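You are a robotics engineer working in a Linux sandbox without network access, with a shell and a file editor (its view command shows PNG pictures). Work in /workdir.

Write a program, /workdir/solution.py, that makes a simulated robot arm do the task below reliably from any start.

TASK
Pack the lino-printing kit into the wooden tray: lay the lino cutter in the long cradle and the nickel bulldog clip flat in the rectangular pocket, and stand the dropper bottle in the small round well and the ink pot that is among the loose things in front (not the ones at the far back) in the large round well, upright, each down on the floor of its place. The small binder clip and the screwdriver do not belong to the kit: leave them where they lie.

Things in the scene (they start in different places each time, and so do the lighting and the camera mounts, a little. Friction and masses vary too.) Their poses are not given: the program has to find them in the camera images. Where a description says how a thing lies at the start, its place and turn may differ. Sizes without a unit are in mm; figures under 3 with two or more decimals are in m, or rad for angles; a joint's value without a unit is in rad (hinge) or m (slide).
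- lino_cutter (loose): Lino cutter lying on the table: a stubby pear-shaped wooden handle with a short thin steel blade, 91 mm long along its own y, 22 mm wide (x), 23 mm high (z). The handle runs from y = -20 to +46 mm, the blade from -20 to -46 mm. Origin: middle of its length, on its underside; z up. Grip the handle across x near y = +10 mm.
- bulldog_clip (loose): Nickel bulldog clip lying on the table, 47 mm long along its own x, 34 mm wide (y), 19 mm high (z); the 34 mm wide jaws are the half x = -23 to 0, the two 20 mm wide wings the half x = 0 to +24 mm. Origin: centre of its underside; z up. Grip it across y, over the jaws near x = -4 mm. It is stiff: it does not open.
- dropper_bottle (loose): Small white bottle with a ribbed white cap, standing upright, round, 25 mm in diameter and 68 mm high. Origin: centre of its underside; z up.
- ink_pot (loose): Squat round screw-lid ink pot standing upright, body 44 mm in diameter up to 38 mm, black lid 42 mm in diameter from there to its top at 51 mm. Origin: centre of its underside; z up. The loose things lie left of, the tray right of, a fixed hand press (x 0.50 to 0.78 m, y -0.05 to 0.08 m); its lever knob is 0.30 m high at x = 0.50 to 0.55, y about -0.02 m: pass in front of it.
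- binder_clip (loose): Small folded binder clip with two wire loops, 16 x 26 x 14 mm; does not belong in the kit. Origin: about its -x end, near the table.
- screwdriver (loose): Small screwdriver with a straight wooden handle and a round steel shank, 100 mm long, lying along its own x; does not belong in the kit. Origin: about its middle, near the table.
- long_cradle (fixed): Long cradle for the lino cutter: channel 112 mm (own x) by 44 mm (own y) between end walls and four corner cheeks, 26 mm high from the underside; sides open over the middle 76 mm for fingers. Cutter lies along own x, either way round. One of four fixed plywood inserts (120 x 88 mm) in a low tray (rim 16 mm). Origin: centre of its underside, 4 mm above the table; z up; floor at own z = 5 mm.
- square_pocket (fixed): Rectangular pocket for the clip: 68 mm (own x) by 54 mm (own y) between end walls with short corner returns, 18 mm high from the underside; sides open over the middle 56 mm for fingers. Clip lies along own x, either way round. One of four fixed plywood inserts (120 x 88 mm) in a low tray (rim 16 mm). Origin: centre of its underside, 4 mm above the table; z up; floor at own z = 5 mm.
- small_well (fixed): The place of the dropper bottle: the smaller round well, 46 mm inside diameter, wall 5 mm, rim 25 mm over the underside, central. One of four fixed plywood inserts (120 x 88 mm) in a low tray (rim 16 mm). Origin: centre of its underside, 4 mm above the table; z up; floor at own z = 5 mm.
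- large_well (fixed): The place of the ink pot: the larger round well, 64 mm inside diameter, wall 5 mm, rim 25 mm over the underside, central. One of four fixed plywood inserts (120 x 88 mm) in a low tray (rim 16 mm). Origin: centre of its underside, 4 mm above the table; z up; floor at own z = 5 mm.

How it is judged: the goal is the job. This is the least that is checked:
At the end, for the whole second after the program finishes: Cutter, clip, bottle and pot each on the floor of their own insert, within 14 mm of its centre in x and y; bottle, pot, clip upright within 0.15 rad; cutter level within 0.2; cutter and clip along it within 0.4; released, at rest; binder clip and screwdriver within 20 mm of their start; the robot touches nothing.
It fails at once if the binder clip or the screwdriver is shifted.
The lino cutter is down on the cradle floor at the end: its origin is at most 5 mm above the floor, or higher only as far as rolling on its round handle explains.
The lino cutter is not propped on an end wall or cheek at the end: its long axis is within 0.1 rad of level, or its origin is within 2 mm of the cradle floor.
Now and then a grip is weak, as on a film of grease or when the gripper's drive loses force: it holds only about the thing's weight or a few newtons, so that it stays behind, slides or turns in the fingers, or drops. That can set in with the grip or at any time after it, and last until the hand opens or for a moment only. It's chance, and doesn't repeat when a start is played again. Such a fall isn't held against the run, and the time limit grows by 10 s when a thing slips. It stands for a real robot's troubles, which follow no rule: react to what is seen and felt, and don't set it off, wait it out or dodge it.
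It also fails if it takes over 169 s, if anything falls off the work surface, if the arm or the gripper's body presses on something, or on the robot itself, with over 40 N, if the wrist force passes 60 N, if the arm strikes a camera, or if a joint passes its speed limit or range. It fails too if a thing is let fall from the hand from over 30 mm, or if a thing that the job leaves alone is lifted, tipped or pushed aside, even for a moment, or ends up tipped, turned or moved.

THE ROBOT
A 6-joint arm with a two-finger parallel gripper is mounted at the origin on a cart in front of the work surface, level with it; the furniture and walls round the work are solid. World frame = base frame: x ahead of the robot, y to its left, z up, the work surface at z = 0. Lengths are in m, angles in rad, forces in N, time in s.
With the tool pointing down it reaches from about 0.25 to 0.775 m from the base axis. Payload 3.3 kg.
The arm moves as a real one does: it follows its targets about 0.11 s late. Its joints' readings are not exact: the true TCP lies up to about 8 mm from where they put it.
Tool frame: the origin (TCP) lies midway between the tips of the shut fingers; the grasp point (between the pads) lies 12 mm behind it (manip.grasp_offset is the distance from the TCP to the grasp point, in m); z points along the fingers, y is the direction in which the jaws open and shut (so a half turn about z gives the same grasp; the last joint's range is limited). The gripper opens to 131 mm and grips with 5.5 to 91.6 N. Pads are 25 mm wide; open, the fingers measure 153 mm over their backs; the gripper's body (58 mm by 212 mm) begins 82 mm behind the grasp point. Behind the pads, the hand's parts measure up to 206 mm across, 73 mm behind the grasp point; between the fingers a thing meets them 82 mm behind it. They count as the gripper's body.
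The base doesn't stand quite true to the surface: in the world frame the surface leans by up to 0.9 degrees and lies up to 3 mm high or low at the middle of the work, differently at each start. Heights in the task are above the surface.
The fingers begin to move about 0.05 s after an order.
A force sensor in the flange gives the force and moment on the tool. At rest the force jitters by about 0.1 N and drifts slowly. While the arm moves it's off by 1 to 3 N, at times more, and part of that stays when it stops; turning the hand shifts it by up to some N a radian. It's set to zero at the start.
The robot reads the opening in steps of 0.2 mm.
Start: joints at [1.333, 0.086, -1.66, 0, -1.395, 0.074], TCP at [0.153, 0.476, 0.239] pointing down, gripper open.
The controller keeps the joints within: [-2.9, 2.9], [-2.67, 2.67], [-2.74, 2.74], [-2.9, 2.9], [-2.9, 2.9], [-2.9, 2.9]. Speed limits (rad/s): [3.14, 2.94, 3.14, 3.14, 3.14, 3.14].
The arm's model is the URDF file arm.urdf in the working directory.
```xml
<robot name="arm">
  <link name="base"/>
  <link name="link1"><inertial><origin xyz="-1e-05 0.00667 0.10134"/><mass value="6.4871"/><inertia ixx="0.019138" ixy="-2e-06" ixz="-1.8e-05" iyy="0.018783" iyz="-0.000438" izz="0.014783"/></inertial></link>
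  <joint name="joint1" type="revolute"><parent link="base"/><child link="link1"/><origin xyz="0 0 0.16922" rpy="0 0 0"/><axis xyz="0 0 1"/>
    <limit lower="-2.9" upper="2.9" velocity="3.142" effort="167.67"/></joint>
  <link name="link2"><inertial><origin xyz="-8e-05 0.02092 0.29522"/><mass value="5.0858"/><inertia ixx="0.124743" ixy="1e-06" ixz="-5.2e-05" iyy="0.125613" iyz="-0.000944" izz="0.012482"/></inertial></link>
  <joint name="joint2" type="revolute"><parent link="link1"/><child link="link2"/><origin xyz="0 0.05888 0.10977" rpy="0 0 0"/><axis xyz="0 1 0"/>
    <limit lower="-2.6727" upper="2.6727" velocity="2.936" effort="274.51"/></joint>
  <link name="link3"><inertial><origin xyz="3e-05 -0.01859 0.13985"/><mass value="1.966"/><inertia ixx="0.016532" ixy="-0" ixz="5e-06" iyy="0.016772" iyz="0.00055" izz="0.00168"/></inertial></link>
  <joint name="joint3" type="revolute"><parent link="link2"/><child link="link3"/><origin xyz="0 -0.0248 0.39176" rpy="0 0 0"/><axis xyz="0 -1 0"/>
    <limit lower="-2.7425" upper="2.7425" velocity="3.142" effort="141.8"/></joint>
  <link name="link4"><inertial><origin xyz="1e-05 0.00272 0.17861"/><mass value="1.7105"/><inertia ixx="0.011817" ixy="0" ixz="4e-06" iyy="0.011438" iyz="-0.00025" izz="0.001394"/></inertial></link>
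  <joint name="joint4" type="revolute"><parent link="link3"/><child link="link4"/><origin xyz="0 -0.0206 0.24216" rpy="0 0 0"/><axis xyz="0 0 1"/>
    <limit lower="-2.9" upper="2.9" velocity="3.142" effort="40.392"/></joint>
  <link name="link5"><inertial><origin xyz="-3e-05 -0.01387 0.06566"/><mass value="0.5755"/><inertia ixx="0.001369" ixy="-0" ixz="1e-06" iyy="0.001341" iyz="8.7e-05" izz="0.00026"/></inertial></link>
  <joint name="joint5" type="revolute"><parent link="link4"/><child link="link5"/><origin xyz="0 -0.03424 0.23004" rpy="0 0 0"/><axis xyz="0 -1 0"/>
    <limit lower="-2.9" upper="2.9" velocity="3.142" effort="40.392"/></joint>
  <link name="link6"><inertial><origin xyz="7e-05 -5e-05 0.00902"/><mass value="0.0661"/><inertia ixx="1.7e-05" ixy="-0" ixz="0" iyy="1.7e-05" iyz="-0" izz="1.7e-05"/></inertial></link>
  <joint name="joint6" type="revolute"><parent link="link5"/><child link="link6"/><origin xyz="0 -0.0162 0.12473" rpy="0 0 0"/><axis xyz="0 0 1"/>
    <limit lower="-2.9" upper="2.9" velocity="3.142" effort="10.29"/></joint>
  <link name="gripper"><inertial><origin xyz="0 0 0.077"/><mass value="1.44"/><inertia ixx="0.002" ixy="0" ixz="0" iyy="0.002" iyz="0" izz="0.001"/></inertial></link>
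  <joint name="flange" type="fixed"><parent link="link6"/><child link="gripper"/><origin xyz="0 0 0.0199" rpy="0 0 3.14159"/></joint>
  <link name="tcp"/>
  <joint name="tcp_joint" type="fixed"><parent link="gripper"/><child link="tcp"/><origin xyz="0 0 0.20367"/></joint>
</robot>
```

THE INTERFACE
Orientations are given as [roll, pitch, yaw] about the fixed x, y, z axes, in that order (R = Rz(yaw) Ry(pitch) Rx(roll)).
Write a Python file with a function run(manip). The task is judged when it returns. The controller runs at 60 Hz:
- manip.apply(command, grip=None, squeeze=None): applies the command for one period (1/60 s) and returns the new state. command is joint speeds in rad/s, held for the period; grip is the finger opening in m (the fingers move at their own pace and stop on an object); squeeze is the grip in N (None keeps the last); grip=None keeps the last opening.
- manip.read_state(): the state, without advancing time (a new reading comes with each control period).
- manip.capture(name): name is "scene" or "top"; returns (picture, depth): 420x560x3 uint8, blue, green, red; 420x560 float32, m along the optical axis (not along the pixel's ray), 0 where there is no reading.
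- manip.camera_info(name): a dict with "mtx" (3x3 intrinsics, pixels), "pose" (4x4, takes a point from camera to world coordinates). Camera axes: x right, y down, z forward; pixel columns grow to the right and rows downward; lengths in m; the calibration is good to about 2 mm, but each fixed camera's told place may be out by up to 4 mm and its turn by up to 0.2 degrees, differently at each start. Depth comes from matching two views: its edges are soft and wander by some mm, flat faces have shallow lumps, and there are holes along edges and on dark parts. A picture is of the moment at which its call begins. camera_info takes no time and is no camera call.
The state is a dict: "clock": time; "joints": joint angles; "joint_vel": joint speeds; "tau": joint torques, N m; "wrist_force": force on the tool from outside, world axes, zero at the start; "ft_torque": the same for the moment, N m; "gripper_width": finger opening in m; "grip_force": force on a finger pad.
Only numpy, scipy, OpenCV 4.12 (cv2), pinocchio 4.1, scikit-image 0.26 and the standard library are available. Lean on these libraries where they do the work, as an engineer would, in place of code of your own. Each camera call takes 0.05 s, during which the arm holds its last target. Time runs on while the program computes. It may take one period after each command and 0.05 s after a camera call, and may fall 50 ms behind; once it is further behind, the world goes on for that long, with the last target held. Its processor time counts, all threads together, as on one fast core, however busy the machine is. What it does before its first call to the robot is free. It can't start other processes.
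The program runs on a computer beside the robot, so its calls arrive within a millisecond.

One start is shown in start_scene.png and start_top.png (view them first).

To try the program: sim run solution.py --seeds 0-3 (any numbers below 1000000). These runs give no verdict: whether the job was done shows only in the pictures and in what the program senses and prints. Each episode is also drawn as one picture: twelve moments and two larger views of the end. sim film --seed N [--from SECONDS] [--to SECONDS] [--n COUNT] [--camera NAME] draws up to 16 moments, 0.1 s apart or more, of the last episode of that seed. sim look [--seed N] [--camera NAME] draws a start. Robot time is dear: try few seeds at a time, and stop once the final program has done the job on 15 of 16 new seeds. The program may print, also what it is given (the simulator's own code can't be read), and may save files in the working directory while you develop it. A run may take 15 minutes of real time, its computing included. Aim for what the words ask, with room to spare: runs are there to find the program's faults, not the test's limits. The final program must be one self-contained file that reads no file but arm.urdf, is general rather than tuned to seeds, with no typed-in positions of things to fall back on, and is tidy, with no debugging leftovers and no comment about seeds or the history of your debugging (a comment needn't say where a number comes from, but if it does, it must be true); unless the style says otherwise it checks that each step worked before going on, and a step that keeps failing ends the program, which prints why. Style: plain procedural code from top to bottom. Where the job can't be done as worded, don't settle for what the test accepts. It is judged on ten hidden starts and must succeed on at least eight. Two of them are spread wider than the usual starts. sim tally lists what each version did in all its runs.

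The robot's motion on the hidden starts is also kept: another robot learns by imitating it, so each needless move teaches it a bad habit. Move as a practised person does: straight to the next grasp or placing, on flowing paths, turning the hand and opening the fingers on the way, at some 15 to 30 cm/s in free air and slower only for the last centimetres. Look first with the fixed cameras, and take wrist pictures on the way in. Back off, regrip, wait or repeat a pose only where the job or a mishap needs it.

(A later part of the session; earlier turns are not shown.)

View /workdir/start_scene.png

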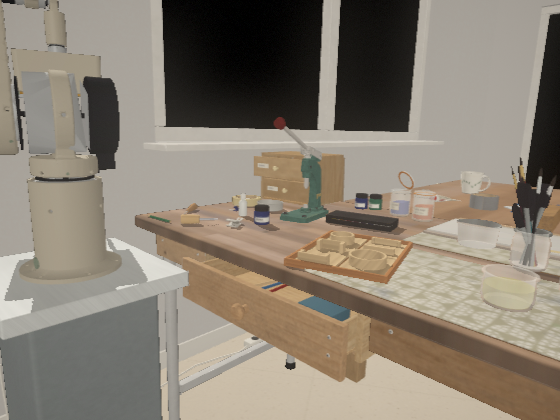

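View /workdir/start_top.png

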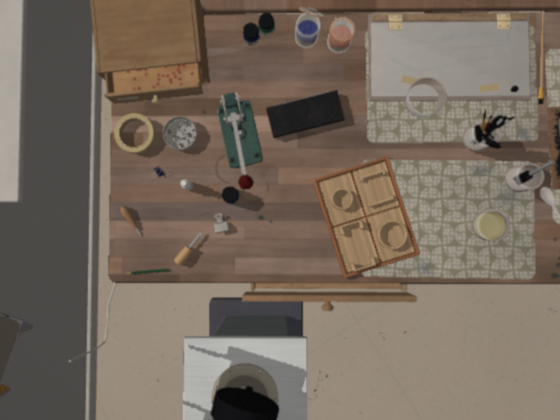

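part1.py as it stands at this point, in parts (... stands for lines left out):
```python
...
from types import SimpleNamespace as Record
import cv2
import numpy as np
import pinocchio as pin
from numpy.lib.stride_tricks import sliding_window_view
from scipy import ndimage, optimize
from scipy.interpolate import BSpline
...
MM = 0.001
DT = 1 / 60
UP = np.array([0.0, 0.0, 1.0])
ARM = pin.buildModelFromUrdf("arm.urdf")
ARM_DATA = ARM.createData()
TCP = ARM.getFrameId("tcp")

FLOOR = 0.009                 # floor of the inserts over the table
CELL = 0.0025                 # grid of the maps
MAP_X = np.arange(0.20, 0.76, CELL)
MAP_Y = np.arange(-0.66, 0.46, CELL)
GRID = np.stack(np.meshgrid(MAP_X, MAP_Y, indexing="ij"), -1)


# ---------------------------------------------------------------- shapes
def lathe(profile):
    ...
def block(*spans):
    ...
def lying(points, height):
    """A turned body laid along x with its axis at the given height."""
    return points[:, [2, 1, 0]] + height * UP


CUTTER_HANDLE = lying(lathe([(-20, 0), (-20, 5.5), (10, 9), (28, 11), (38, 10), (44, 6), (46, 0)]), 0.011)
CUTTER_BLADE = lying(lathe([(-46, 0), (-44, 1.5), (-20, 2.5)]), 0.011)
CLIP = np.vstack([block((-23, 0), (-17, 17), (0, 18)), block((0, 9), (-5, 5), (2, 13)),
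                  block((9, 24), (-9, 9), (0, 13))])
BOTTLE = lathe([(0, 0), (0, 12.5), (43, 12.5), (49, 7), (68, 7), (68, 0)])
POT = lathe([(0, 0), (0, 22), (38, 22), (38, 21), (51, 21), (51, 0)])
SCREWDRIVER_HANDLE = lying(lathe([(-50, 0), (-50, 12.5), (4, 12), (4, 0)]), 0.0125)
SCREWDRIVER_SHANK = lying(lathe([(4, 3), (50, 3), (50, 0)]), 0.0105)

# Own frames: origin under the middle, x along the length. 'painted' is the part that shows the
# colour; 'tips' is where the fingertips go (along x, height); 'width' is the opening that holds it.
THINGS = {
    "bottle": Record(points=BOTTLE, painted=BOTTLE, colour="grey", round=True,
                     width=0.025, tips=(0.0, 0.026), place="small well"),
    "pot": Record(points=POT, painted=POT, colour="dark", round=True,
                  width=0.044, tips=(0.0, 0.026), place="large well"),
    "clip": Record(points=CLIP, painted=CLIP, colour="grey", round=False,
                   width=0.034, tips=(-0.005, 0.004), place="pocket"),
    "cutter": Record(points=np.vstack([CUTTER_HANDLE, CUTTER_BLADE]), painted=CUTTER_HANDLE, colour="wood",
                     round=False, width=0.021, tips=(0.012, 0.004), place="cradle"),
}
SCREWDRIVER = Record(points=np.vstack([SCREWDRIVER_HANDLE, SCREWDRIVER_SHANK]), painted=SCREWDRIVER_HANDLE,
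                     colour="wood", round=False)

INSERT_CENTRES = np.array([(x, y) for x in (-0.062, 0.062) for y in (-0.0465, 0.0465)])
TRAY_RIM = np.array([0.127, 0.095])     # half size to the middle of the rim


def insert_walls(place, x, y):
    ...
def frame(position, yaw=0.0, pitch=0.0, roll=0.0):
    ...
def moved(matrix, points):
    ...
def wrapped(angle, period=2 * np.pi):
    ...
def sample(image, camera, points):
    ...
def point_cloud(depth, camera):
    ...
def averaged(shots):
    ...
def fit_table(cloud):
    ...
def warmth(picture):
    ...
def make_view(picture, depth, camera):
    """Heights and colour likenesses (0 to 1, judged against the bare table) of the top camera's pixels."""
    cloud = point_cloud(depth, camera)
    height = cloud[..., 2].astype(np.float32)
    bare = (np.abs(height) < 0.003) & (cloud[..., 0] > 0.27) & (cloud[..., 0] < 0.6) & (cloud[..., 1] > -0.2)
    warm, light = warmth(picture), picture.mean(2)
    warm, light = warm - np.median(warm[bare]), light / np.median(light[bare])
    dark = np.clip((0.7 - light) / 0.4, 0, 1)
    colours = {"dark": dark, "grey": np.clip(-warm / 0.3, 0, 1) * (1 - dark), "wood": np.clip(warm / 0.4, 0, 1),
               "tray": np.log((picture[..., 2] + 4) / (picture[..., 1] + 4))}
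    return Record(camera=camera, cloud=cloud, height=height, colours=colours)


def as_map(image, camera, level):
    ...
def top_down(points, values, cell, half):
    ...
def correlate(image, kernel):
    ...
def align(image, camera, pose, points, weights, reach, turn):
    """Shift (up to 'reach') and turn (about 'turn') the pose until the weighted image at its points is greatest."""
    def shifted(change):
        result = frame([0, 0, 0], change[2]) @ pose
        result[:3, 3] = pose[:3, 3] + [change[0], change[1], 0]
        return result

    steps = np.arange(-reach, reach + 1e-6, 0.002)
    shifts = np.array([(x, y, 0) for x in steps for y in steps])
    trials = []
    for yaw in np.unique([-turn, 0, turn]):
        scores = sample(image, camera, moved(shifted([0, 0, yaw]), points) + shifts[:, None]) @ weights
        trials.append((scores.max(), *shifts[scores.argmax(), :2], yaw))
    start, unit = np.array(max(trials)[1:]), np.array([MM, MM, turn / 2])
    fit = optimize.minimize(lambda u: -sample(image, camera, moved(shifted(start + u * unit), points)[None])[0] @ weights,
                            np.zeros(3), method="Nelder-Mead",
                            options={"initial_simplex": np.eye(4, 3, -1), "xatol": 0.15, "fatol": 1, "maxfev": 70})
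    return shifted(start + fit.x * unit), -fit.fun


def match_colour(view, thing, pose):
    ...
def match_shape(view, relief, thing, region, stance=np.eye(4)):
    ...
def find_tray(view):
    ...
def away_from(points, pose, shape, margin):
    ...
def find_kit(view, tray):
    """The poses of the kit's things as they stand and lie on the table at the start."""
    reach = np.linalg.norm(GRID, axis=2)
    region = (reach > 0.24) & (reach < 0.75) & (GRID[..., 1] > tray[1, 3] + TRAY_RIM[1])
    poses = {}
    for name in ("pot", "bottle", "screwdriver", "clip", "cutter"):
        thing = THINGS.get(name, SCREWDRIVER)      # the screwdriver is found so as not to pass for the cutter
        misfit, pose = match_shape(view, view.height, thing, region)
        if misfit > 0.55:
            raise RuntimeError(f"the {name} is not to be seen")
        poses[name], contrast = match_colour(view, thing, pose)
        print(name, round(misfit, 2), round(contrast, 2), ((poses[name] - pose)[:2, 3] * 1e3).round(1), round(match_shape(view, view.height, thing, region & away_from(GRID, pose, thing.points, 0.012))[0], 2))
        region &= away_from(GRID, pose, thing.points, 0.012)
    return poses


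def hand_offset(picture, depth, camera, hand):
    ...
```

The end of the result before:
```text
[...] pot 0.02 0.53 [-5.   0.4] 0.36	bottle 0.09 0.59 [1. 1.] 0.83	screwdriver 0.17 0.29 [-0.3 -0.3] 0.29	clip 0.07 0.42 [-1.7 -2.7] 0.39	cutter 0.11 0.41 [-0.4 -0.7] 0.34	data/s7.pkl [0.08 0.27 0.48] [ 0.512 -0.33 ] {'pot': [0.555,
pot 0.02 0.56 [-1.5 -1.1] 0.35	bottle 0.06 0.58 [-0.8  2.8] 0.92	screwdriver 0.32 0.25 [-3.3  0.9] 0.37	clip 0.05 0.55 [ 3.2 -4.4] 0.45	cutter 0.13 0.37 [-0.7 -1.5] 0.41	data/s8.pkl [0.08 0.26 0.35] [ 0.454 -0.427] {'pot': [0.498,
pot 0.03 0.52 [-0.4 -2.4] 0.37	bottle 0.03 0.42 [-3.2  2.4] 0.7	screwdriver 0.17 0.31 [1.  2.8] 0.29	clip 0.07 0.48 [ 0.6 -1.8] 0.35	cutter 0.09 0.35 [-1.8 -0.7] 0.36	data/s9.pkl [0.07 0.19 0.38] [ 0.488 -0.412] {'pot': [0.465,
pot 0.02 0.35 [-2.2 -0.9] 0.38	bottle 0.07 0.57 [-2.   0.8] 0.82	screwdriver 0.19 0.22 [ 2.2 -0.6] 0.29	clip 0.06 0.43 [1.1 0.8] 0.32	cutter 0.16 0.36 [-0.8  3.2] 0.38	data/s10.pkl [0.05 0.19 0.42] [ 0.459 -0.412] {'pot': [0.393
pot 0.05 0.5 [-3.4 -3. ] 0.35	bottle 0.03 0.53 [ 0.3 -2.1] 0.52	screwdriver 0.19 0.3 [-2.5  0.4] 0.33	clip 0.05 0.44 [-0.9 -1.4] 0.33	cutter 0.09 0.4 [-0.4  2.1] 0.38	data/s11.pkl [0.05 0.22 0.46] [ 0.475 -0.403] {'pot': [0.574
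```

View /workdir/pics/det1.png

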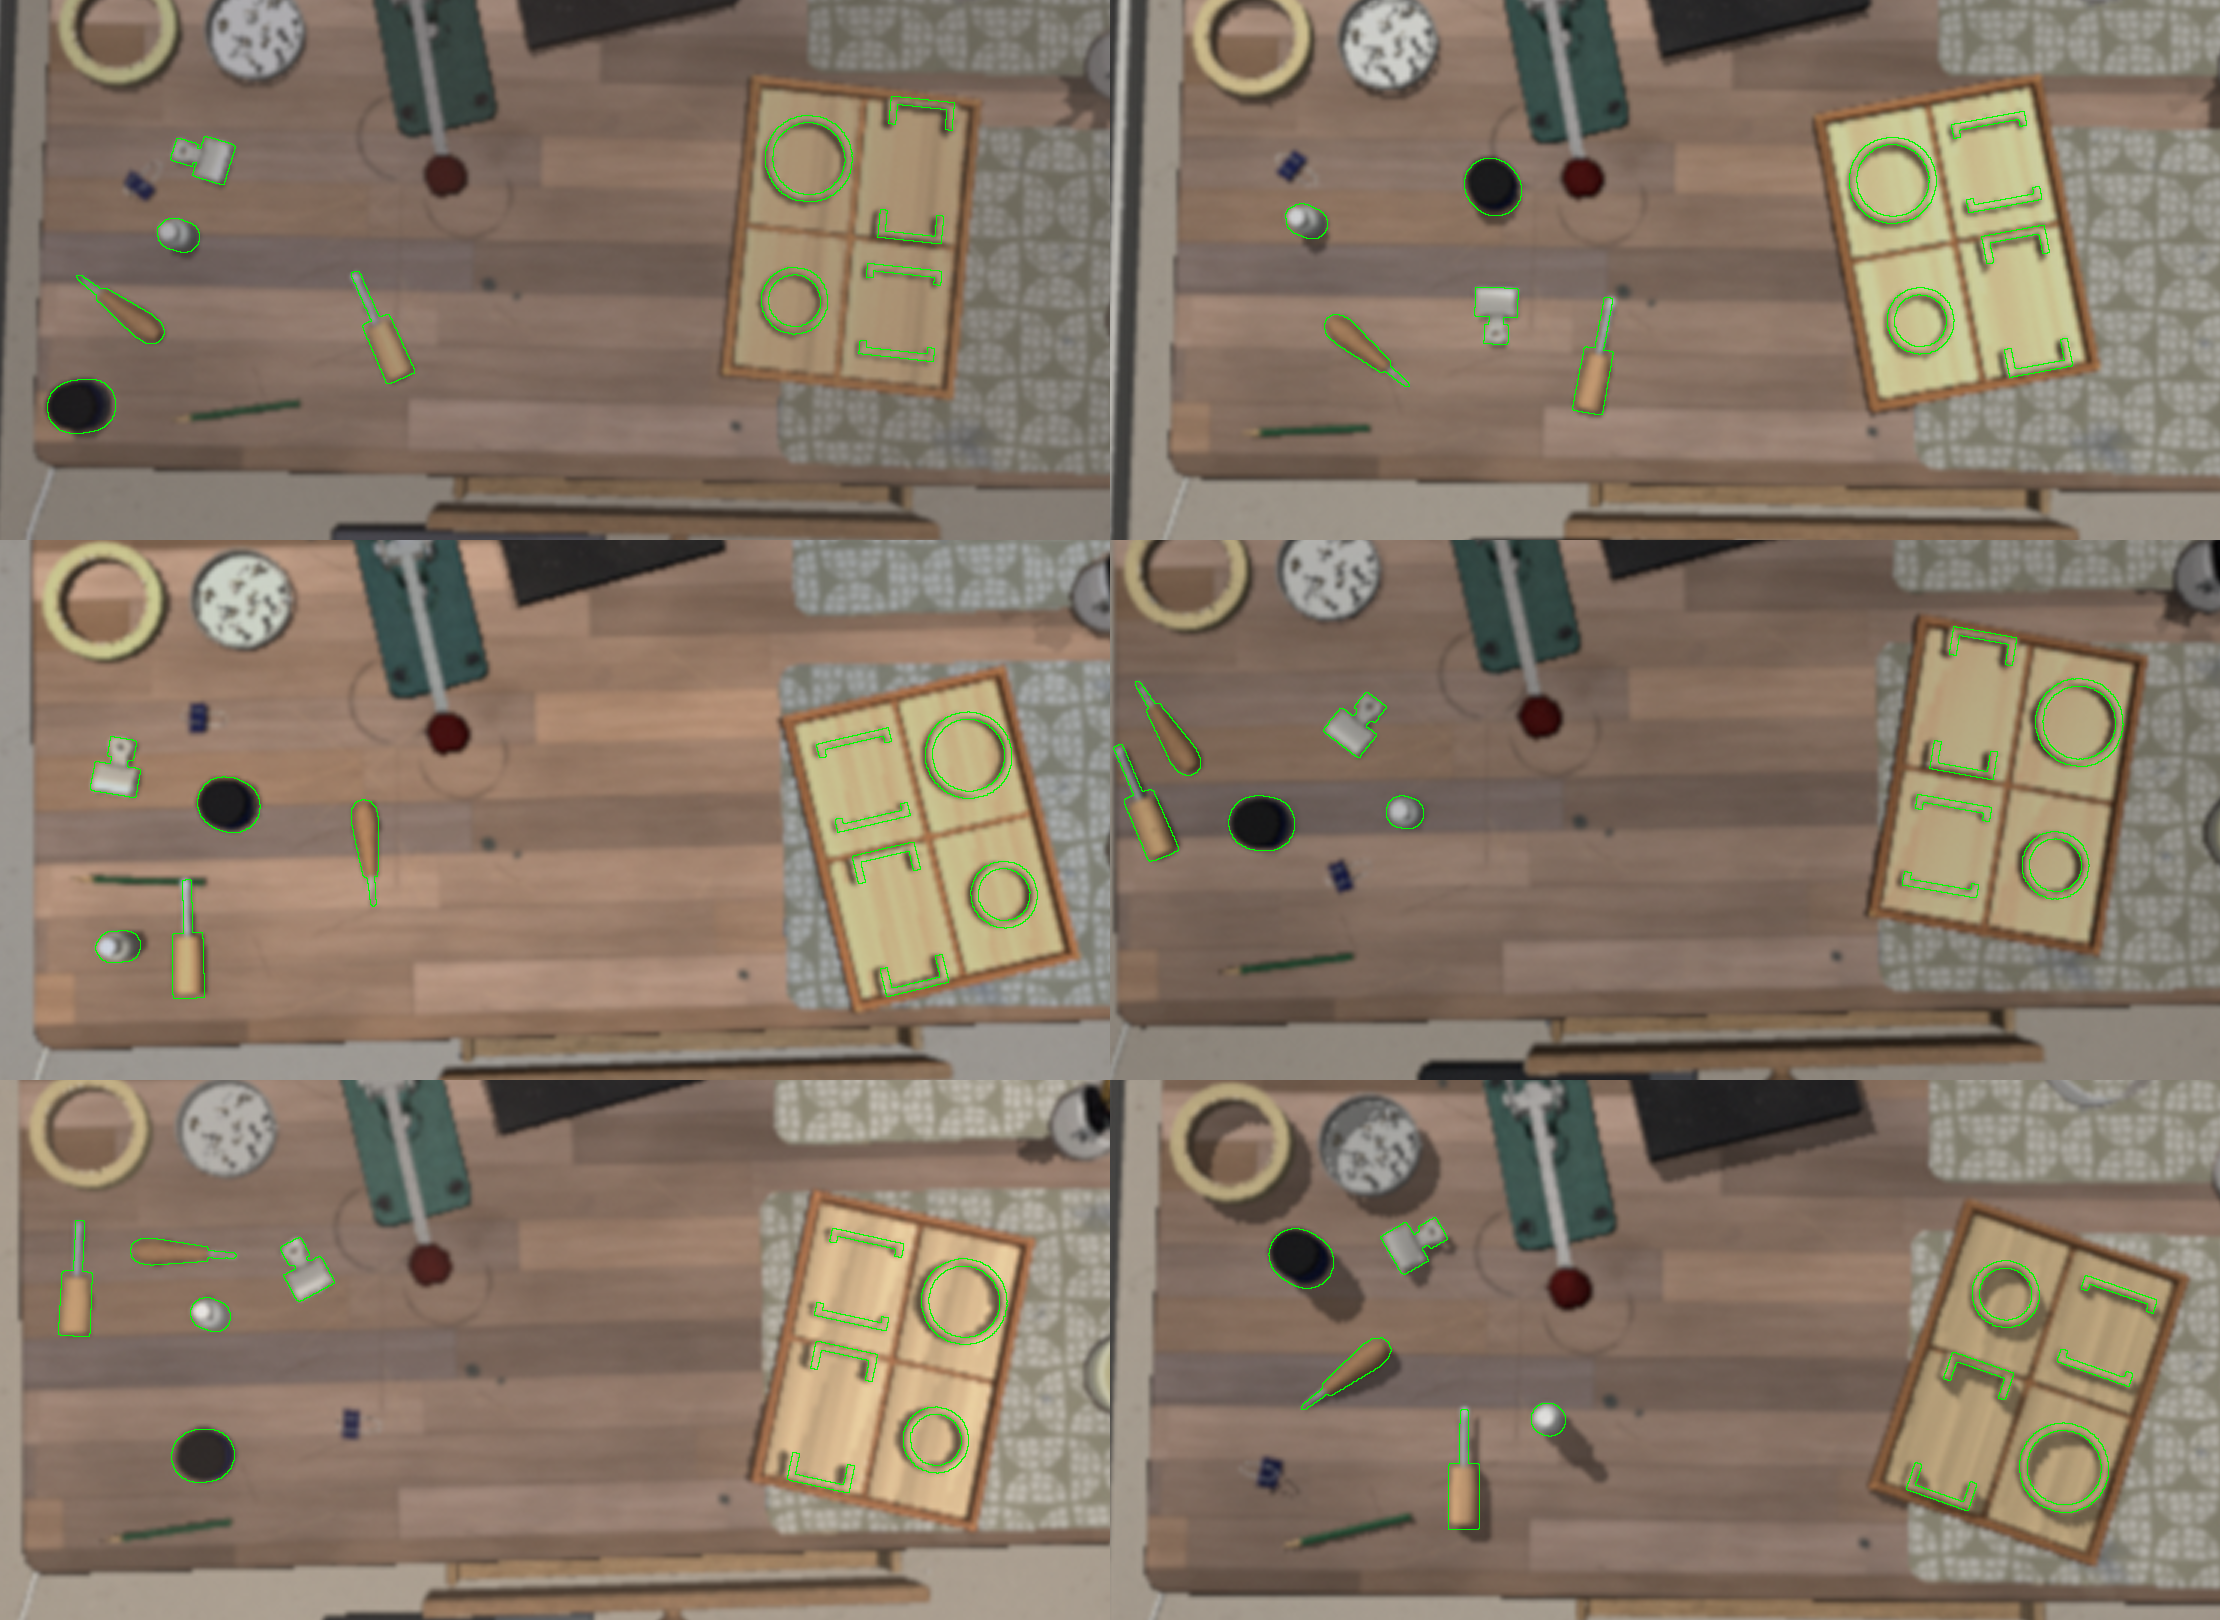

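```bash
cd /workdir; python - <<'E'
s=open('part1.py').read()
import re
s=re.sub(r"        print\(name, round\(misfit.*\n","",s)
s=s.replace("poses[name], contrast = match_colour","poses[name], _ = match_colour")
s=s.replace('''"wood": np.clip(warm / 0.4, 0, 1),
               "tray"''','''"wood": np.clip(warm / 0.4, 0, 1),
               "pale wood": np.clip(warm / 0.2, 0, 1), "warm": warm,
               "tray"''').replace('''colour="wood", round=False)''','''colour="pale wood", round=False)''')
s=s.replace('''CELL = 0.0025 ''','''SQUEEZE = 20.0                # N
SPEED = 0.28                  # m/s in free air
ATTEMPTS = 5                  # for each thing
CELL = 0.0025 ''')
open('part1.py','w').write(s)
E
cat > part2.py <<'E'

# ---------------------------------------------------------------- finding things again

def settle_fit(view, background, thing, pose):
    """Fit place, height, heading and tilt of a thing that may be leaning on something: (misfit, pose)."""
    eye, middle = view.camera.pose[:3, 3], thing.points.mean(0)
    centre, half = moved(pose, middle), 36
    x, y = np.mgrid[-half:half + 1, -half:half + 1] * 2 * MM
    patch = centre + np.dstack([x, y, 0 * x])
    seen, under, colour = (sample(image, view.camera, patch)
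                           for image in (view.height, background, view.colours[thing.colour]))
    seen, under = np.clip(seen, 0, 0.1), np.clip(under, 0, 0.1)
    points = thing.points[::2] - middle

    def posed(u):
        turn = frame(centre + u[:3] * 4 * MM, u[3] * 0.2) @ frame([0, 0, 0]) 
        turn[:3, :3] = turn[:3, :3] @ pose[:3, :3] @ frame([0, 0, 0], pitch=u[4] * 0.2)[:3, :3]
        return turn

    def misfit(u):
        body = moved(posed(u), points)
        flat = eye + (body - eye) * ((centre[2] - eye[2]) / (body[:, 2:] - eye[2]))
        shape = top_down(np.clip(flat - centre, -0.07, 0.07), body[:, 2], 2 * MM, half)
        shape = cv2.morphologyEx(shape, cv2.MORPH_CLOSE, np.ones((3, 3)))
        added = cv2.GaussianBlur(np.maximum(shape - under, 0), (0, 0), 1.3)
        covers = cv2.GaussianBlur(np.float32(shape > under), (0, 0), 0.8)
        depth_error = (added ** 2 - 2 * added * (seen - under)).sum() / ((seen - under).clip(0) ** 2).sum()
        return 1 + depth_error + 0.3 * (covers * (0.35 - colour)).sum() / covers.sum().clip(100) \
            + (max(-body[:, 2].min(), 0) / 0.015) ** 2

    fit = optimize.minimize(misfit, np.zeros(5), method="Nelder-Mead",
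                            options={"initial_simplex": np.eye(6, 5, -1), "maxfev": 160})
    return fit.fun, posed(fit.x) @ frame(-middle)


def over_tray(job, position):
    return (np.abs(moved(np.linalg.inv(job.tray), position)[:2]) < TRAY_RIM).all()


def seen_in_place(job, view, name):
    """The thing's pose if it stands or lies in its place as it should, else None."""
    thing = THINGS[name]
    place = job.places[thing.place]
    region = np.linalg.norm(GRID - place[:2, 3], axis=2) < 0.02
    misfit, pose = match_shape(view, view.height - job.background, thing, region)
    if misfit > 0.45:
        return None
    pose[2, 3] = FLOOR
    pose, _ = match_colour(view, thing, pose)
    relative = np.linalg.inv(place) @ pose
    askew = 0 if thing.round else wrapped(np.arctan2(relative[1, 0], relative[0, 0]), np.pi)
    print(f"DBG check {name} misfit {misfit:.2f} off {(relative[:2, 3] * 1e3).round(1)} askew {askew:.2f}")
    return pose if np.abs(relative[:2, 3]).max() < 0.0115 and abs(askew) < 0.3 else None


def find_stray(job, view, name):
    """The pose of a thing that has slipped or has not ended in its place; None if it is not to be seen."""
    thing = THINGS[name]
    relief = view.height - job.background
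    region = np.linalg.norm(GRID, axis=2) < 0.75
    for other, pose in job.poses.items():
        if other != name and pose is not None:
            region &= away_from(GRID, pose, THINGS[other].points, 0.004)
    stances = [np.eye(4)]
    if thing.round:
        length, radius = thing.points[:, 2].max(), thing.width / 2
        stances.append(frame([-length / 2, 0, radius], pitch=np.pi / 2))
    fits = [match_shape(view, relief, thing, region, stance) for stance in stances]
    misfit, pose = min(fits, key=lambda fit: fit[0])
    print("DBG stray", name, [round(float(f[0]), 2) for f in fits])
    if misfit > 0.9:
        return None
    if misfit < 0.3 and not over_tray(job, pose[:3, 3]):
        pose, _ = match_colour(view, thing, pose)
    else:
        starts = [start for misfit, start in fits if misfit < 1.2]
        starts = [frame(FLOOR * UP * over_tray(job, start[:3, 3])) @ start for start in starts]
        if thing.round:
            middle = thing.points.mean(0)
            starts += [frame(moved(starts[0], middle), yaw, 0.7) @ frame(-middle) for yaw in np.arange(4) * np.pi / 2]
        misfit, pose = min((settle_fit(view, job.background, thing, start) for start in starts), key=lambda fit: fit[0])
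        print("DBG settle", round(misfit, 2))
    if name == "pot" and pose[2, 2] < 0.4:
        # On its side the pot has the same shape either way round, but its body is bluer than its lid.
        x, y = np.mgrid[-4:5, -4:5] * 2 * MM
        lid, base = (sample(view.colours["warm"], view.camera,
                            moved(pose, z * UP) + np.dstack([x / 3, y / 3, 0 * x + 0.02])).mean() for z in (0.045, 0.005))
        if lid < base:
            pose = pose @ frame(0.051 * UP, pitch=np.pi)
    return pose


# ---------------------------------------------------------------- planning
# A hand pose is (x, y, z, yaw, pitch) of the TCP: the hand points down, pitched about the jaws' axis.

def hand_frame(pose):
    return frame(pose[:3], pose[3], pose[4], np.pi)


def joints_for(job, pose, start, rounds=3):
    """Joint angles for a hand pose, by Newton steps from the given ones."""
    goal = job.table @ frame(-job.offset) @ hand_frame(pose)
    joints = start.copy()
    for _ in range(rounds):
        jacobian = pin.computeFrameJacobian(ARM, ARM_DATA, joints, TCP, pin.LOCAL_WORLD_ALIGNED)
        now = pin.updateFramePlacement(ARM, ARM_DATA, TCP)
        error = np.r_[goal[:3, 3] - now.translation, pin.log3(goal[:3, :3] @ now.rotation.T)]
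        joints += np.clip(np.linalg.solve(jacobian.T @ jacobian + 1e-5 * np.eye(6), jacobian.T @ error), -0.4, 0.4)
    return joints


def read_hand(job, joints):
    """The hand's frame as the joints put it."""
    pin.forwardKinematics(ARM, ARM_DATA, joints)
    return np.linalg.inv(job.table) @ pin.updateFramePlacement(ARM, ARM_DATA, TCP).homogeneous


def twist(pose):
    """About where the last joint stands in a hand pose."""
    return np.arctan2(pose[1], pose[0]) + 0.08 - pose[3]


def reachable(job, pose):
    """Whether the arm takes the pose well within its joints' ranges and with the wrist clear of its base."""
    if abs(twist(pose)) > 2.6:
        return False
    if abs(pose[4]) < 0.05:
        return 0.25 < np.hypot(*pose[:2]) < 0.76
    wrist = moved(hand_frame(pose), -0.348 * UP)
    joints = np.array([np.arctan2(pose[1], pose[0]), 0.3, -1.8, 0, -1.05, twist(pose)])
    for share in np.linspace(0, 1, 6):
        joints = joints_for(job, pose * [1, 1, 1, 1, share], joints)
    return (np.hypot(*wrist[:2]) > 0.27 and (np.abs(joints) < [2.6, 2.4, 2.55, 2.6, 2.4, 2.7]).all() and joints[4] < -0.3
            and np.linalg.norm(read_hand(job, joints)[:3, 3] + job.offset - pose[:3]) < 0.002)


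def fixed_obstacles(view, poses):
    """Points on all that stands out of the table, but for the kit."""
    height = cv2.GaussianBlur(view.height, (0, 0), 0.8)
    x, y, _ = np.moveaxis(view.cloud, 2, 0)
    blurred_edge = cv2.dilate(view.height, np.ones((5, 5))) - view.height > 0.05
    keep = (height > 0.005) & (height < 0.5) & ~blurred_edge & (x > 0.27) & (x < 0.95) & (np.abs(y) < 0.8)
    points = view.cloud[keep]
    for name in THINGS:
        points = points[away_from(points, poses[name], THINGS[name].points, 0.010)]
    points = np.vstack([points, points[points[:, 2] > 0.12] - 0.03 * UP, moved(poses["screwdriver"], SCREWDRIVER.points)])
    return thinned(points)


def thinned(points):
    """Fewer points: the highest of each small cell, with larger cells for tall things."""
    points = points[np.argsort(-points[:, 2])]
    size = np.where(points[:, 2:] > 0.08, [0.012, 0.012, 0.03], [0.005, 0.005, 1])
    return np.float32(points[np.unique(np.floor(points / size) @ [1e6, 1e3, 1], return_index=True)[1]])


def obstacles_for(job, name):
    """The fixed obstacles and the kit's other things."""
    others = [moved(pose, THINGS[other].points[::3]) for other, pose in job.poses.items()
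              if other != name and pose is not None]
    return np.vstack([job.obstacles] + [thinned(points) for points in others])


def clearances(poses, boxes, obstacles):
    """How far boxes (low and high corner in the tool frame) stay from the obstacles: poses x boxes, 0.04 at most."""
    result = np.full((len(poses), len(boxes)), 0.04)
    boxes = np.float32(boxes)
    for row, pose in enumerate(poses):
        hand = np.float32(hand_frame(pose))
        nearby = np.abs(obstacles[:, :2] - hand[:2, 3]).max(1) < 0.16 + 0.4 * abs(np.sin(pose[4]))
        if nearby.any():
            local = hand[:3, :3].T @ (obstacles[nearby] - hand[:3, 3]).T
            outside = np.maximum(np.maximum(boxes[:, 0, :, None] - local, local - boxes[:, 1, :, None]), 0)
            result[row] = np.minimum(np.sqrt((outside ** 2).sum(1).min(1)), 0.04)
    return result


def hand_boxes(opening):
    """The body, the wrist and the two fingers."""
    inner, outer = opening / 2, opening / 2 + 0.011
    return [[(-0.030, -0.107, -0.204), (0.030, 0.107, -0.084)], [(-0.045, -0.045, -0.42), (0.045, 0.045, -0.204)],
            [(-0.0125, inner, -0.084), (0.0125, outer, 0)], [(-0.0125, -outer, -0.084), (0.0125, -inner, 0)]]


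def crowding(pose, opening, obstacles):
    """A cost for how close the hand comes to things in a pose and just above it."""
    room = clearances([pose, pose + [0, 0, 0.045, 0, 0]], hand_boxes(opening), obstacles).min(0)
    return (np.clip(1 - room / [0.03, 0.03, 0.022, 0.022], 0, 1) ** 2) @ [20, 20, 6, 6]


def plan_grasp(job, name, obstacles):
    """The hand poses and the opening for picking a thing up and setting it down with least turning and crowding."""
    thing, pose = THINGS[name], job.poses[name]
    place = job.places[thing.place]
    place_yaw = np.arctan2(place[1, 0], place[0, 0])
    if thing.round:
        tilt, heading = np.arccos(np.clip(pose[2, 2], -1, 1)), np.arctan2(pose[1, 2], pose[0, 2])
    else:
        tilt, heading = -np.arcsin(pose[2, 0]), np.arctan2(pose[1, 0], pose[0, 0])
    if abs(tilt) < 0.15:
        tilt = 0.0
    step = np.pi / 12 if thing.round and tilt == 0 else np.pi
    pitches = [tilt] if not thing.round or tilt == 0 else [p for p in (0, 0.3, 0.55, 0.8) if -0.2 < tilt - p < 1.35]
    level = frame(pose[:3, 3], heading, tilt)
    lowest = moved(pose, thing.points)[:, 2].min().clip(0)

    options = []
    for pitch in pitches:
        slant = pitch - tilt                           # of the hand against the thing
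        tips = moved(level, np.array([thing.tips[0], 0, thing.tips[1] + 0.0125 * abs(np.sin(slant))]))
        tips[2] = max(tips[2] - 0.008 * abs(np.sin(slant)), lowest + 0.003 + 0.0125 * abs(np.sin(pitch)))
        own_tips = moved(np.linalg.inv(level), tips)

        def hand_poses(position_for, first_yaw, step, pitch, turns_thing):
            for yaw in first_yaw + step * np.arange(-round(2.5 * np.pi / step), round(2.5 * np.pi / step) + 1):
                yield yaw

        picks = []
        for turns in range(-round(2 * np.pi / step), round(2 * np.pi / step) + 1):
            side = 1 if step < np.pi or turns % 2 == 0 else -1
            pick = np.r_[tips, heading + turns * step, side * pitch]
            if reachable(job, pick):
                cost, opening = min((crowding(pick, thing.width + 2 * gap, obstacles) + 150 * (0.013 - gap),
                                     thing.width + 2 * gap) for gap in ([0.013] if step < np.pi else [0.013, 0.010, 0.007]))
                picks.append((cost + 0.3 * abs(twist(pick) - twist(job.pose)), pick, opening, side))
        for cost, pick, opening, side in sorted(picks, key=lambda option: option[0])[:3]:
            place_step = np.pi / 12 if thing.round else np.pi
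            puts = []
            for yaw in place_yaw + place_step * np.arange(-round(2 * np.pi / place_step), round(2 * np.pi / place_step) + 1):
                goal = frame(place[:3, 3], yaw + (side < 0) * np.pi)
                put = np.r_[moved(goal, own_tips), yaw, side * slant]
                puts.append((0.3 * abs(twist(put) - twist(pick)) + 0.1 * abs(twist(put)), put, goal))
            puts = [option for option in sorted(puts, key=lambda option: option[0]) if reachable(job, option[1])]
            for turning, put, goal in puts[:8 if slant == 0 else None]:
                total = cost + turning + crowding(put, thing.width + 0.016, obstacles) + 0.5 * abs(slant)
                options.append((total, Record(pick=pick, put=put, opening=opening, goal=goal)))
    if not options:
        raise RuntimeError(f"the {name} lies where the arm cannot take it")
    return min(options, key=lambda option: option[0])[1]


def curve(start, end, height, bulge_start, bulge_end):
    """Hand poses every 2 mm or so: straight up, over in an arc drawn in towards the base, straight down."""
    a, b = start[:3], end[:3]
    over_a, over_b = np.r_[a[:2], max(height, a[2])], np.r_[b[:2], max(height, b[2])]
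    knots = [a]
    if over_a[2] > a[2] + 0.01:
        knots += [a + min(0.015, (over_a[2] - a[2]) / 2) * UP, over_a]
    for share, bulge in ((0.25, bulge_start), (0.75, bulge_end)):
        via = over_a + share * (over_b - over_a) - [bulge, 0, 0]
        via[:2] *= max(1, 0.29 / np.hypot(*via[:2]))
        knots.append(via)
    if over_b[2] > b[2] + 0.01:
        knots += [over_b, b + min(0.03, (over_b[2] - b[2]) / 2) * UP]
    knots = np.array(knots + [b])
    points = BSpline(np.r_[0, 0, np.linspace(0, 1, len(knots) - 1), 1, 1], knots, 2)(np.linspace(0, 1, 400))
    along = np.r_[0, np.cumsum(np.linalg.norm(np.diff(points, axis=0), axis=1))]
    even = np.linspace(0, along[-1], int(along[-1] / 0.002) + 3)
    points = np.transpose([np.interp(even, along, column) for column in points.T])
    first, last = min(0.045, 0.3 * along[-1]), max(along[-1] - 0.065, 0.7 * along[-1])
    share = np.clip((even - first) / (last - first), 0, 1)
    share = (share + 1 - np.cos(np.pi * share) * 2 + 1) / 5 if False else 0.5 - 0.5 * np.cos(np.pi * share)
    return np.c_[points, start[3:] + share[:, None] * (end[3:] - start[3:])]


def plan_path(job, end, opening, obstacles, load=None):
    """The shortest of a family of curves to a hand pose that keeps the hand and its load clear."""
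    boxes = hand_boxes(opening)
    if load is not None:
        boxes.append([load.min(0), load.max(0)])
    wanted = np.array([0.03, 0.03, 0.022, 0.022, 0.028])[:len(boxes)]
    base = max(end[2], min(job.pose[2], end[2] + 0.015))
    shapes = [(0.8 * rise + 0.6 * (first + second), base + rise, first, second) for rise in (0.07, 0.095, 0.125, 0.16)
              for first in (0, 0.05, 0.11, 0.18) for second in (0, 0.05, 0.11, 0.18)]
    # Close to the ends no curve can have more room than the ends have.
    ends = np.array([job.pose, end])
    end_room = clearances(ends, boxes, obstacles)
    best = (np.inf, None)
    for detour, *shape in sorted(shapes):
        if detour > best[0]:
            break
        path = curve(job.pose, end, *shape)
        poses = path[::10]
        aside = np.linalg.norm(poses[:, None, :2] - ends[:, :2], axis=2)
        needed = np.minimum(wanted, (end_room + 0.5 * aside[..., None]).min(1))
        lacking = np.clip(needed - clearances(poses, boxes, obstacles), 0, None).max(0) / wanted
        cost = detour + (lacking ** 2).sum()
        if cost < best[0]:
            best = (cost, path, shape, lacking)
    print("DBG path", np.round(best[2], 3), best[3].round(2))
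    return best[1]


def timed(path, creep, creep_speed):
    """A path's poses for each control period, and the distance left; the last 'creep' of it is taken slowly."""
    steps = np.diff(path, axis=0)
    lengths = np.linalg.norm(steps[:, :3], axis=1).clip(1e-6)
    along = np.r_[0, np.cumsum(lengths)]
    left = along[-1] - along
    bend = np.linalg.norm(np.gradient(steps[:, :3] / lengths[:, None], axis=0), axis=1) / lengths
    turning = (np.abs(steps[:, 3]) + 2 * np.abs(steps[:, 4])) / lengths
    limit = np.minimum(np.sqrt(0.9 / bend.clip(1e-3)), 1.5 / turning.clip(1e-3))
    speed = np.minimum(np.r_[0, limit[1:].clip(max=SPEED), 0], creep_speed + 3.0 * (left - creep).clip(0))
    for order in (range(1, len(speed)), range(len(speed) - 2, -1, -1)):
        for i in order:
            j = i - order.step
            speed[i] = min(speed[i], np.sqrt(speed[j] ** 2 + 2 * 0.7 * lengths[min(i, j)]))
    times = np.r_[0, np.cumsum(2 * lengths / (speed[1:] + speed[:-1]))]
    ticks = np.arange(DT, times[-1] + DT, DT)
    table = np.transpose([np.interp(ticks, times, column) for column in np.c_[path, left].T])
    return table[:, :5], table[:, 5]


# ---------------------------------------------------------------- moving

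def step(job, pose=None, grip=None, squeeze=None):
    """One control period towards a hand pose."""
    if pose is not None:
        job.pose = pose
    speeds = (joints_for(job, job.pose, job.joints, 2) - job.joints) / DT
    speeds /= max(1, np.abs(speeds).max() / 2.4)
    job.joints = job.joints + speeds * DT
    job.state = job.manip.apply(speeds, grip=grip, squeeze=squeeze)
    job.forces = job.forces[-30:] + [job.state["wrist_force"][2]]


def actual_position(job):
    return read_hand(job, job.state["joints"])[:3, 3] + job.offset


def offset_near(job, position):
    """The hand's offset expected at a position, from where it has been measured."""
    if not job.sightings:
        return job.offset
    positions, offsets = np.swapaxes(job.sightings, 0, 1)
    return np.average(offsets, 0, 1 / (((positions - position) ** 2).sum(1) + 0.04 ** 2) ** 2)


def sight_hand(job):
    """Take a picture of the hand to learn how far it is from where its joints put it."""
    hand = read_hand(job, job.manip.read_state()["joints"])
    expected = offset_near(job, hand[:3, 3])
    offset = hand_offset(*job.manip.capture("top"), job.camera, frame(expected) @ hand)
    print("DBG sight", hand[:3, 3].round(3), (expected * 1e3).round(1), offset if offset is None else (offset * 1e3).round(1))
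    if offset is not None and np.linalg.norm(offset) < (0.010 if job.sightings else 0.018):
        job.sightings.append((hand[:3, 3], expected + offset))


def follow(job, path, creep=0.0, creep_speed=SPEED, held=None, opening=None):
    """Run along a path. Returns 'done', 'touched' if something pushes back from below, or 'slipped'.

    'held' is the width of what is in the hand. 'opening' is taken once the fingers are up and away.
    A path that ends slowly has a picture of the hand taken on the way in, if none was taken near there.
    """
    start, end = path[0, :3], path[-1, :3]
    look = creep > 0 and all(np.linalg.norm(position - end) > 0.10 for position, _ in job.sightings)
    wanted = offset_near(job, end)
    poses, lefts = timed(path, creep, creep_speed)
    for pose, left in zip(poses, lefts):
        if look and left < 0.065:
            sight_hand(job)
            look, wanted = False, offset_near(job, end)
        away = lefts[0] - left > min(0.06, lefts[0] / 2)
        if away:
            job.offset = job.offset + np.clip(0.12 * (wanted - job.offset), -0.0006, 0.0006)
        step(job, pose, grip=opening if away else None)
        if held is not None and job.state["gripper_width"] < held - 0.005:
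            return "slipped"
        push = np.mean(job.forces[-2:]) - np.median(job.forces[:-4])
        if push > (3.5 if creep > 0 and left < creep + 0.03 else 12):
            job.pose = np.r_[job.pose[:2], actual_position(job)[2], job.pose[3:]] if left < 0.05 \
                else np.r_[actual_position(job), job.pose[3:]]
            step(job)
            return "touched"
    return "done"


def straight(job, shift):
    return np.linspace(job.pose, job.pose + np.r_[shift, 0, 0], int(np.linalg.norm(shift) / 0.002) + 4)


def come_to_rest(job, within=0.0015):
    for _ in range(24):
        if np.linalg.norm(actual_position(job) - job.pose[:3]) < within:
            break
        step(job)


def move_fingers(job, opening):
    """Open or shut the fingers and wait until they are there or stand still."""
    widths = []
    for _ in range(60):
        step(job, grip=opening, squeeze=SQUEEZE)
        widths.append(job.state["gripper_width"])
        if abs(widths[-1] - opening) < 0.002 or (len(widths) > 7 and np.ptp(widths[-4:]) < 0.0005):
            break
    return widths[-1]


def look_down(job, count):
    return make_view(*averaged([job.manip.capture("top") for _ in range(count)]), job.camera)


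# ---------------------------------------------------------------- the job

def check_placed(job, view):
    """Confirm the things that were set down; one that is not in its place counts as astray."""
    for name in job.unchecked:
        job.poses[name] = seen_in_place(job, view, name)
        if job.poses[name] is None:
            print(f"the {name} is not seen in its place")
        else:
            job.packed.add(name)
    job.unchecked = []


def hides_tray(job):
    return job.pose[1] < job.tray[1, 3] + 0.27 or abs(job.pose[4]) > 0.2


def pick_up(job, name, grasp, obstacles):
    """Take hold of a thing. Returns the path that carries it to its place, or None if it is not in the hand."""
    thing = THINGS[name]
    path = plan_path(job, grasp.pick, grasp.opening, obstacles)
    if follow(job, path, 0.008, 0.05, opening=grasp.opening) == "touched":
        if np.linalg.norm(job.pose[:3] - grasp.pick[:3]) > 0.005:
            print(f"the fingers were stopped on their way to the {name}")
            return None
        step(job, job.pose + [0, 0, 0.0015, 0, 0])
    come_to_rest(job, 0.002)
    grasp.put[2] += job.pose[2] - grasp.pick[2]

    # The pictures and the planning take place while the fingers shut.
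    step(job, grip=0.0, squeeze=SQUEEZE)
    sight_hand(job)
    if job.unchecked and not hides_tray(job):
        check_placed(job, look_down(job, 2))
    load = moved(np.linalg.inv(hand_frame(grasp.put)) @ grasp.goal, thing.points)
    path = plan_path(job, grasp.put, thing.width, obstacles, load)
    width = move_fingers(job, 0.0)
    print(f"DBG grip {name} t={job.state['clock']:.1f} w={width*1e3:.1f} f={job.state['grip_force']:.1f}")
    if abs(width - thing.width) > 0.007:
        print(f"the fingers shut to {width / MM:.0f} mm, which is not the {name}")
        move_fingers(job, grasp.opening)
        return None
    return path


def set_down(job, name, grasp, path, obstacles):
    """Carry the thing to its place, lower it until it touches and let go. Returns whether that went through."""
    thing = THINGS[name]
    beyond = np.linspace(0.002, 0.008, 4)[:, None] * [0, 0, -1, 0, 0]
    held = job.state["gripper_width"]
    outcome = follow(job, np.vstack([path, path[-1] + beyond]), 0.014, 0.025, held)
    if outcome == "slipped":
        print(f"DBG slipped t={job.state['clock']:.1f}", job.pose.round(3))
        come_to_rest(job)
        held = move_fingers(job, 0.0)
        if held < 0.004:
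            print(f"the {name} slipped out of the hand")
            return False
        print(f"the {name} slid in the fingers")
        load = moved(np.linalg.inv(hand_frame(grasp.put)) @ grasp.goal, thing.points)
        drop = load[:, 2].max() - load[:, 2].min() - grasp.put[2] + FLOOR if thing.round else 0.01
        path = plan_path(job, grasp.put + [0, 0, drop, 0, 0], thing.width, obstacles, load + drop * UP)
        beyond = np.arange(0.002, drop + 0.008, 0.002)[:, None] * [0, 0, -1, 0, 0]
        outcome = follow(job, np.vstack([path, path[-1] + beyond]), drop + 0.01, 0.03, held)
        if outcome == "slipped":
            print(f"the {name} slipped out of the hand")
            return False
    early = job.pose[2] - grasp.put[2]
    print(f"DBG set {name} t={job.state['clock']:.1f} {outcome} early={early*1e3:.1f} w={job.state['gripper_width']*1e3:.1f} f={job.state['grip_force']:.1f}", np.round(job.forces[-8:], 1))
    step(job, grip=thing.width + 0.016)
    return True


def stand_aside(job, side):
    """Swing the hand to the left or right, out of the top camera's way."""
    bearing = np.clip(np.arctan2(job.pose[1], job.pose[0]) + side * 0.75, -1.0, 0.9)
    end = np.r_[0.35 * np.cos(bearing), 0.35 * np.sin(bearing), 0.14, 0, 0]
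    end[3] = twist(end) - np.clip(twist(job.pose), -2, 2)
    opening = job.state["gripper_width"]
    if follow(job, plan_path(job, end, max(opening, 0.06), obstacles_for(job, None))) == "touched":
        raise RuntimeError("the hand met something on its way aside")
    come_to_rest(job, 0.01)


def take_stock(job):
    """Get out of the camera's way, check what was set down and find what is astray."""
    side = 1 if job.pose[1] < -0.1 else -1
    for side in (side, -side, -side):
        stand_aside(job, side)
        view = look_down(job, 4)
        if not hides_tray(job):
            check_placed(job, view)
        for name in THINGS:
            if job.poses[name] is None:
                pose = None if hides_tray(job) else seen_in_place(job, view, name)
                if pose is None:
                    pose = find_stray(job, view, name)
                    print("DBG found", name, None if pose is None else (pose[:3, 3].round(3), pose[:3, 2].round(2), pose[:3, 0].round(2)))
                else:
                    job.packed.add(name)
                job.poses[name] = pose
        lost = [name for name in THINGS if job.poses[name] is None]
        if not lost:
            return
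    raise RuntimeError(f"the {lost[0]} is nowhere to be seen")


def survey(manip):
    """The first look: table, tray, things and obstacles."""
    picture, depth = averaged([manip.capture("top") for _ in range(5)])
    camera = Record(**manip.camera_info("top"))
    table = fit_table(point_cloud(depth, camera))
    camera.pose = np.linalg.inv(table) @ camera.pose
    view = make_view(picture, depth, camera)
    tray, places = find_tray(view)
    poses = find_kit(view, tray)
    background = view.height.copy()
    for name in THINGS:
        background[~away_from(view.cloud, poses[name], THINGS[name].points, 0.015) & (view.height > 0)] = 0
    state = manip.read_state()
    job = Record(manip=manip, camera=camera, table=table, tray=tray, places=places, background=background,
                 obstacles=fixed_obstacles(view, poses), poses={name: poses[name] for name in THINGS},
                 packed=set(), unchecked=[], sightings=[], offset=np.zeros(3),
                 state=state, joints=np.array(state["joints"]), forces=[state["wrist_force"][2]] * 10)
    hand = read_hand(job, job.joints)
    job.pose = np.r_[hand[:3, 3], np.arctan2(hand[1, 0], hand[0, 0]), 0]
    return job


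def pack(manip):
    job = survey(manip)
    attempts = dict.fromkeys(THINGS, 0)
    while len(job.packed) < len(THINGS):
        waiting = [name for name in THINGS if name not in job.packed and name not in job.unchecked]
        if not waiting or any(job.poses[name] is None for name in waiting):
            take_stock(job)
            continue
        name = waiting[0]
        attempts[name] += 1
        if attempts[name] > ATTEMPTS:
            raise RuntimeError(f"the {name} is not in its place after {ATTEMPTS} attempts")
        obstacles = obstacles_for(job, name)
        grasp = plan_grasp(job, name, obstacles)
        print(f"DBG plan {name} t={manip.read_state()['clock']:.1f}", grasp.pick.round(3), grasp.put.round(3), grasp.opening)
        path = pick_up(job, name, grasp, obstacles)
        if path is not None and set_down(job, name, grasp, path, obstacles):
            job.poses[name] = grasp.goal
            job.unchecked.append(name)
        else:
            job.poses[name] = None


def run(manip):
    try:
        pack(manip)
        print("the kit is packed")
    except RuntimeError as reason:
        print(f"stopped: {reason}")
E
cat > mk.sh <<'E'
cat part1.py part2.py > dev.py
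cat dev.py rec.py > devrec.py
E
cat > rec.py <<'E'

import pickle
_run = run
def run(manip):
    log=[];shots=[]
    class W:
        grasp_offset=manip.grasp_offset
        read_state=staticmethod(manip.read_state);camera_info=staticmethod(manip.camera_info)
        @staticmethod
        def capture(n):
            s=manip.read_state();r=manip.capture(n);shots.append((n,s,r[0],(r[1]*1e4).clip(0,65000).astype(np.uint16)));return r
        @staticmethod
        def apply(c,grip=None,squeeze=None):
            s=manip.apply(c,grip=grip,squeeze=squeeze);log.append((c,grip,s));return s
    try:_run(W)
    finally:
        inf=manip.camera_info('top');tag="data/r%d"%round(inf['pose'][0,3]*1e5);print("TAG",tag)
        pickle.dump(dict(log=log,shots=shots[:48],top_info=inf,scene_info=manip.camera_info('scene')),open(tag+".pkl","wb"))
E
sh mk.sh; cat > fake.py <<'E'
# offline timing / planning check with a kinematic stand-in
import sys,pickle,time
exec(open('dev.py').read())
class Fake:
    def __init__(s,d): s.d=d;s.q=d['state']['joints'].copy();s.t=0;s.i=0
    def capture(s,n): s.i+=1;return s.d[n][s.i%3]
    def camera_info(s,n): return dict(s.d[n+'_info'])
    def read_state(s): return dict(s.d['state'],joints=s.q.copy(),clock=s.t)
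if __name__=='__main__':
 for f in sys.argv[1:]:
    m=Fake(pickle.load(open(f,'rb')));t=time.time();job=survey(m);print(f,'survey',round(time.time()-t,2),len(job.obstacles))
    for name,th in THINGS.items():
        t0=time.time();ob=obstacles_for(job,name);g=plan_grasp(job,name,ob);t1=time.time()
        p=plan_path(job,g.pick,g.opening,ob);job.pose=g.pick;t2=time.time()
        p2=plan_path(job,g.put,th.width,ob,moved(np.linalg.inv(hand_frame(g.put))@g.goal,th.points));job.pose=g.put;job.poses[name]=g.goal
        print('  ',name,g.pick.round(2),g.put.round(2),round(g.opening,3),np.diff([t0,t1,t2,time.time()]).round(2),len(timed(p,.008,.05)[0])/60//.1/10,len(timed(p2,.008,.05)[0])/60//.1/10)
E
OMP_NUM_THREADS=1 python fake.py data/s{0,7,10}.pkl
```

```text
data/s0.pkl survey 1.06 10169
DBG path [0.111 0.    0.   ] [0. 0. 0. 0.]
DBG path [0.105 0.05  0.11 ] [0. 0. 0. 0. 0.]
   bottle [0.46 0.33 0.03 0.52 0.  ] [ 0.51 -0.45  0.03 -1.12  0.  ] 0.051 [0.12 0.03 0.98] 2.3 4.2
DBG path [0.105 0.05  0.18 ] [0.37 0.   0.   0.  ]
DBG path [0.105 0.18  0.18 ] [0.12 0.   0.   0.   0.  ]
   pot [0.55 0.21 0.03 1.05 0.  ] [ 0.54 -0.37  0.03 -0.86  0.  ] 0.07 [0.12 3.26 2.01] 3.9 3.8
DBG path [0.089 0.11  0.11 ] [0.05 0.   0.   0.  ]
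DBG path [0.083 0.    0.05 ] [0. 0. 0. 0. 0.]
   clip [ 0.46  0.21  0.   -0.57 -0.  ] [ 0.4  -0.42  0.01 -0.34 -0.  ] 0.06 [0.01 1.1  0.17] 3.6 3.5
DBG path [0.083 0.    0.   ] [0. 0. 0. 0.]
DBG path [0.083 0.    0.   ] [0. 0. 0. 0. 0.]
   cutter [0.34 0.28 0.   1.25 0.  ] [ 0.44 -0.33  0.01 -0.34  0.  ] 0.047 [0.01 0.05 0.04] 3.8 3.5
data/s7.pkl survey 0.81 10355
DBG path [0.111 0.    0.   ] [0. 0. 0. 0.]
DBG path [0.105 0.11  0.05 ] [0. 0. 0. 0. 0.]
   bottle [0.52 0.24 0.03 0.52 0.  ] [ 0.44 -0.3   0.03 -0.85  0.  ] 0.051 [0.08 0.02 0.55] 2.6 3.3
DBG path [0.13 0.05 0.18] [0.23 0.   0.   0.  ]
DBG path [0.195 0.18  0.18 ] [0.25 0.   0.   0.   0.  ]
   pot [ 0.56  0.08  0.03 -1.31  0.  ] [ 0.56 -0.27  0.03 -0.59  0.  ] 0.07 [0.08 1.58 2.  ] 3.2 3.6
DBG path [0.089 0.11  0.05 ] [0. 0. 0. 0.]
DBG path [0.108 0.18  0.   ] [0. 0. 0. 0. 0.]
   clip [ 0.45  0.07  0.   -0.01 -0.  ] [ 0.58 -0.37  0.01 -2.95 -0.  ] 0.06 [0.01 0.46 0.89] 2.7 3.7
DBG path [0.083 0.11  0.11 ] [0. 0. 0. 0.]
DBG path [0.108 0.05  0.   ] [0.   0.   0.   0.   0.03]
   cutter [0.42 0.19 0.   0.88 0.  ] [ 0.47 -0.39  0.01  0.19  0.  ] 0.047 [0.01 1.23 0.25] 4.2 3.5
data/s10.pkl survey 0.64 10680
DBG path [0.111 0.    0.   ] [0. 0. 0. 0.]
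DBG path [0.105 0.11  0.   ] [0.18 0.   0.   0.   0.  ]
   bottle [0.52 0.19 0.03 0.52 0.  ] [ 0.39 -0.44  0.03 -1.56  0.  ] 0.051 [0.09 0.02 0.78] 2.7 3.7
DBG path [0.105 0.    0.   ] [0.03 0.   0.   0.  ]
DBG path [0.105 0.05  0.05 ] [0. 0. 0. 0. 0.]
   pot [ 0.39  0.2   0.03 -0.26  0.  ] [ 0.51 -0.47  0.03 -1.29  0.  ] 0.07 [0.12 0.05 0.39] 3.6 3.7
DBG path [0.114 0.    0.18 ] [1. 0. 0. 0.]
DBG path [0.138 0.11  0.   ] [1. 0. 0. 0. 0.]
   clip [0.55 0.11 0.   0.47 0.  ] [ 0.53 -0.38  0.01 -0.25  0.  ] 0.06 [0.01 2.71 2.35] 3.7 3.4
DBG path [0.138 0.18  0.18 ] [0.31 0.   0.   0.  ]
DBG path [0.083 0.18  0.   ] [0.15 0.   0.   0.   0.  ]
   cutter [0.57 0.23 0.   1.5  0.  ] [ 0.42 -0.35  0.01 -0.25  0.  ] 0.035 [0.02 2.54 1.1 ] 4.2 3.7
```

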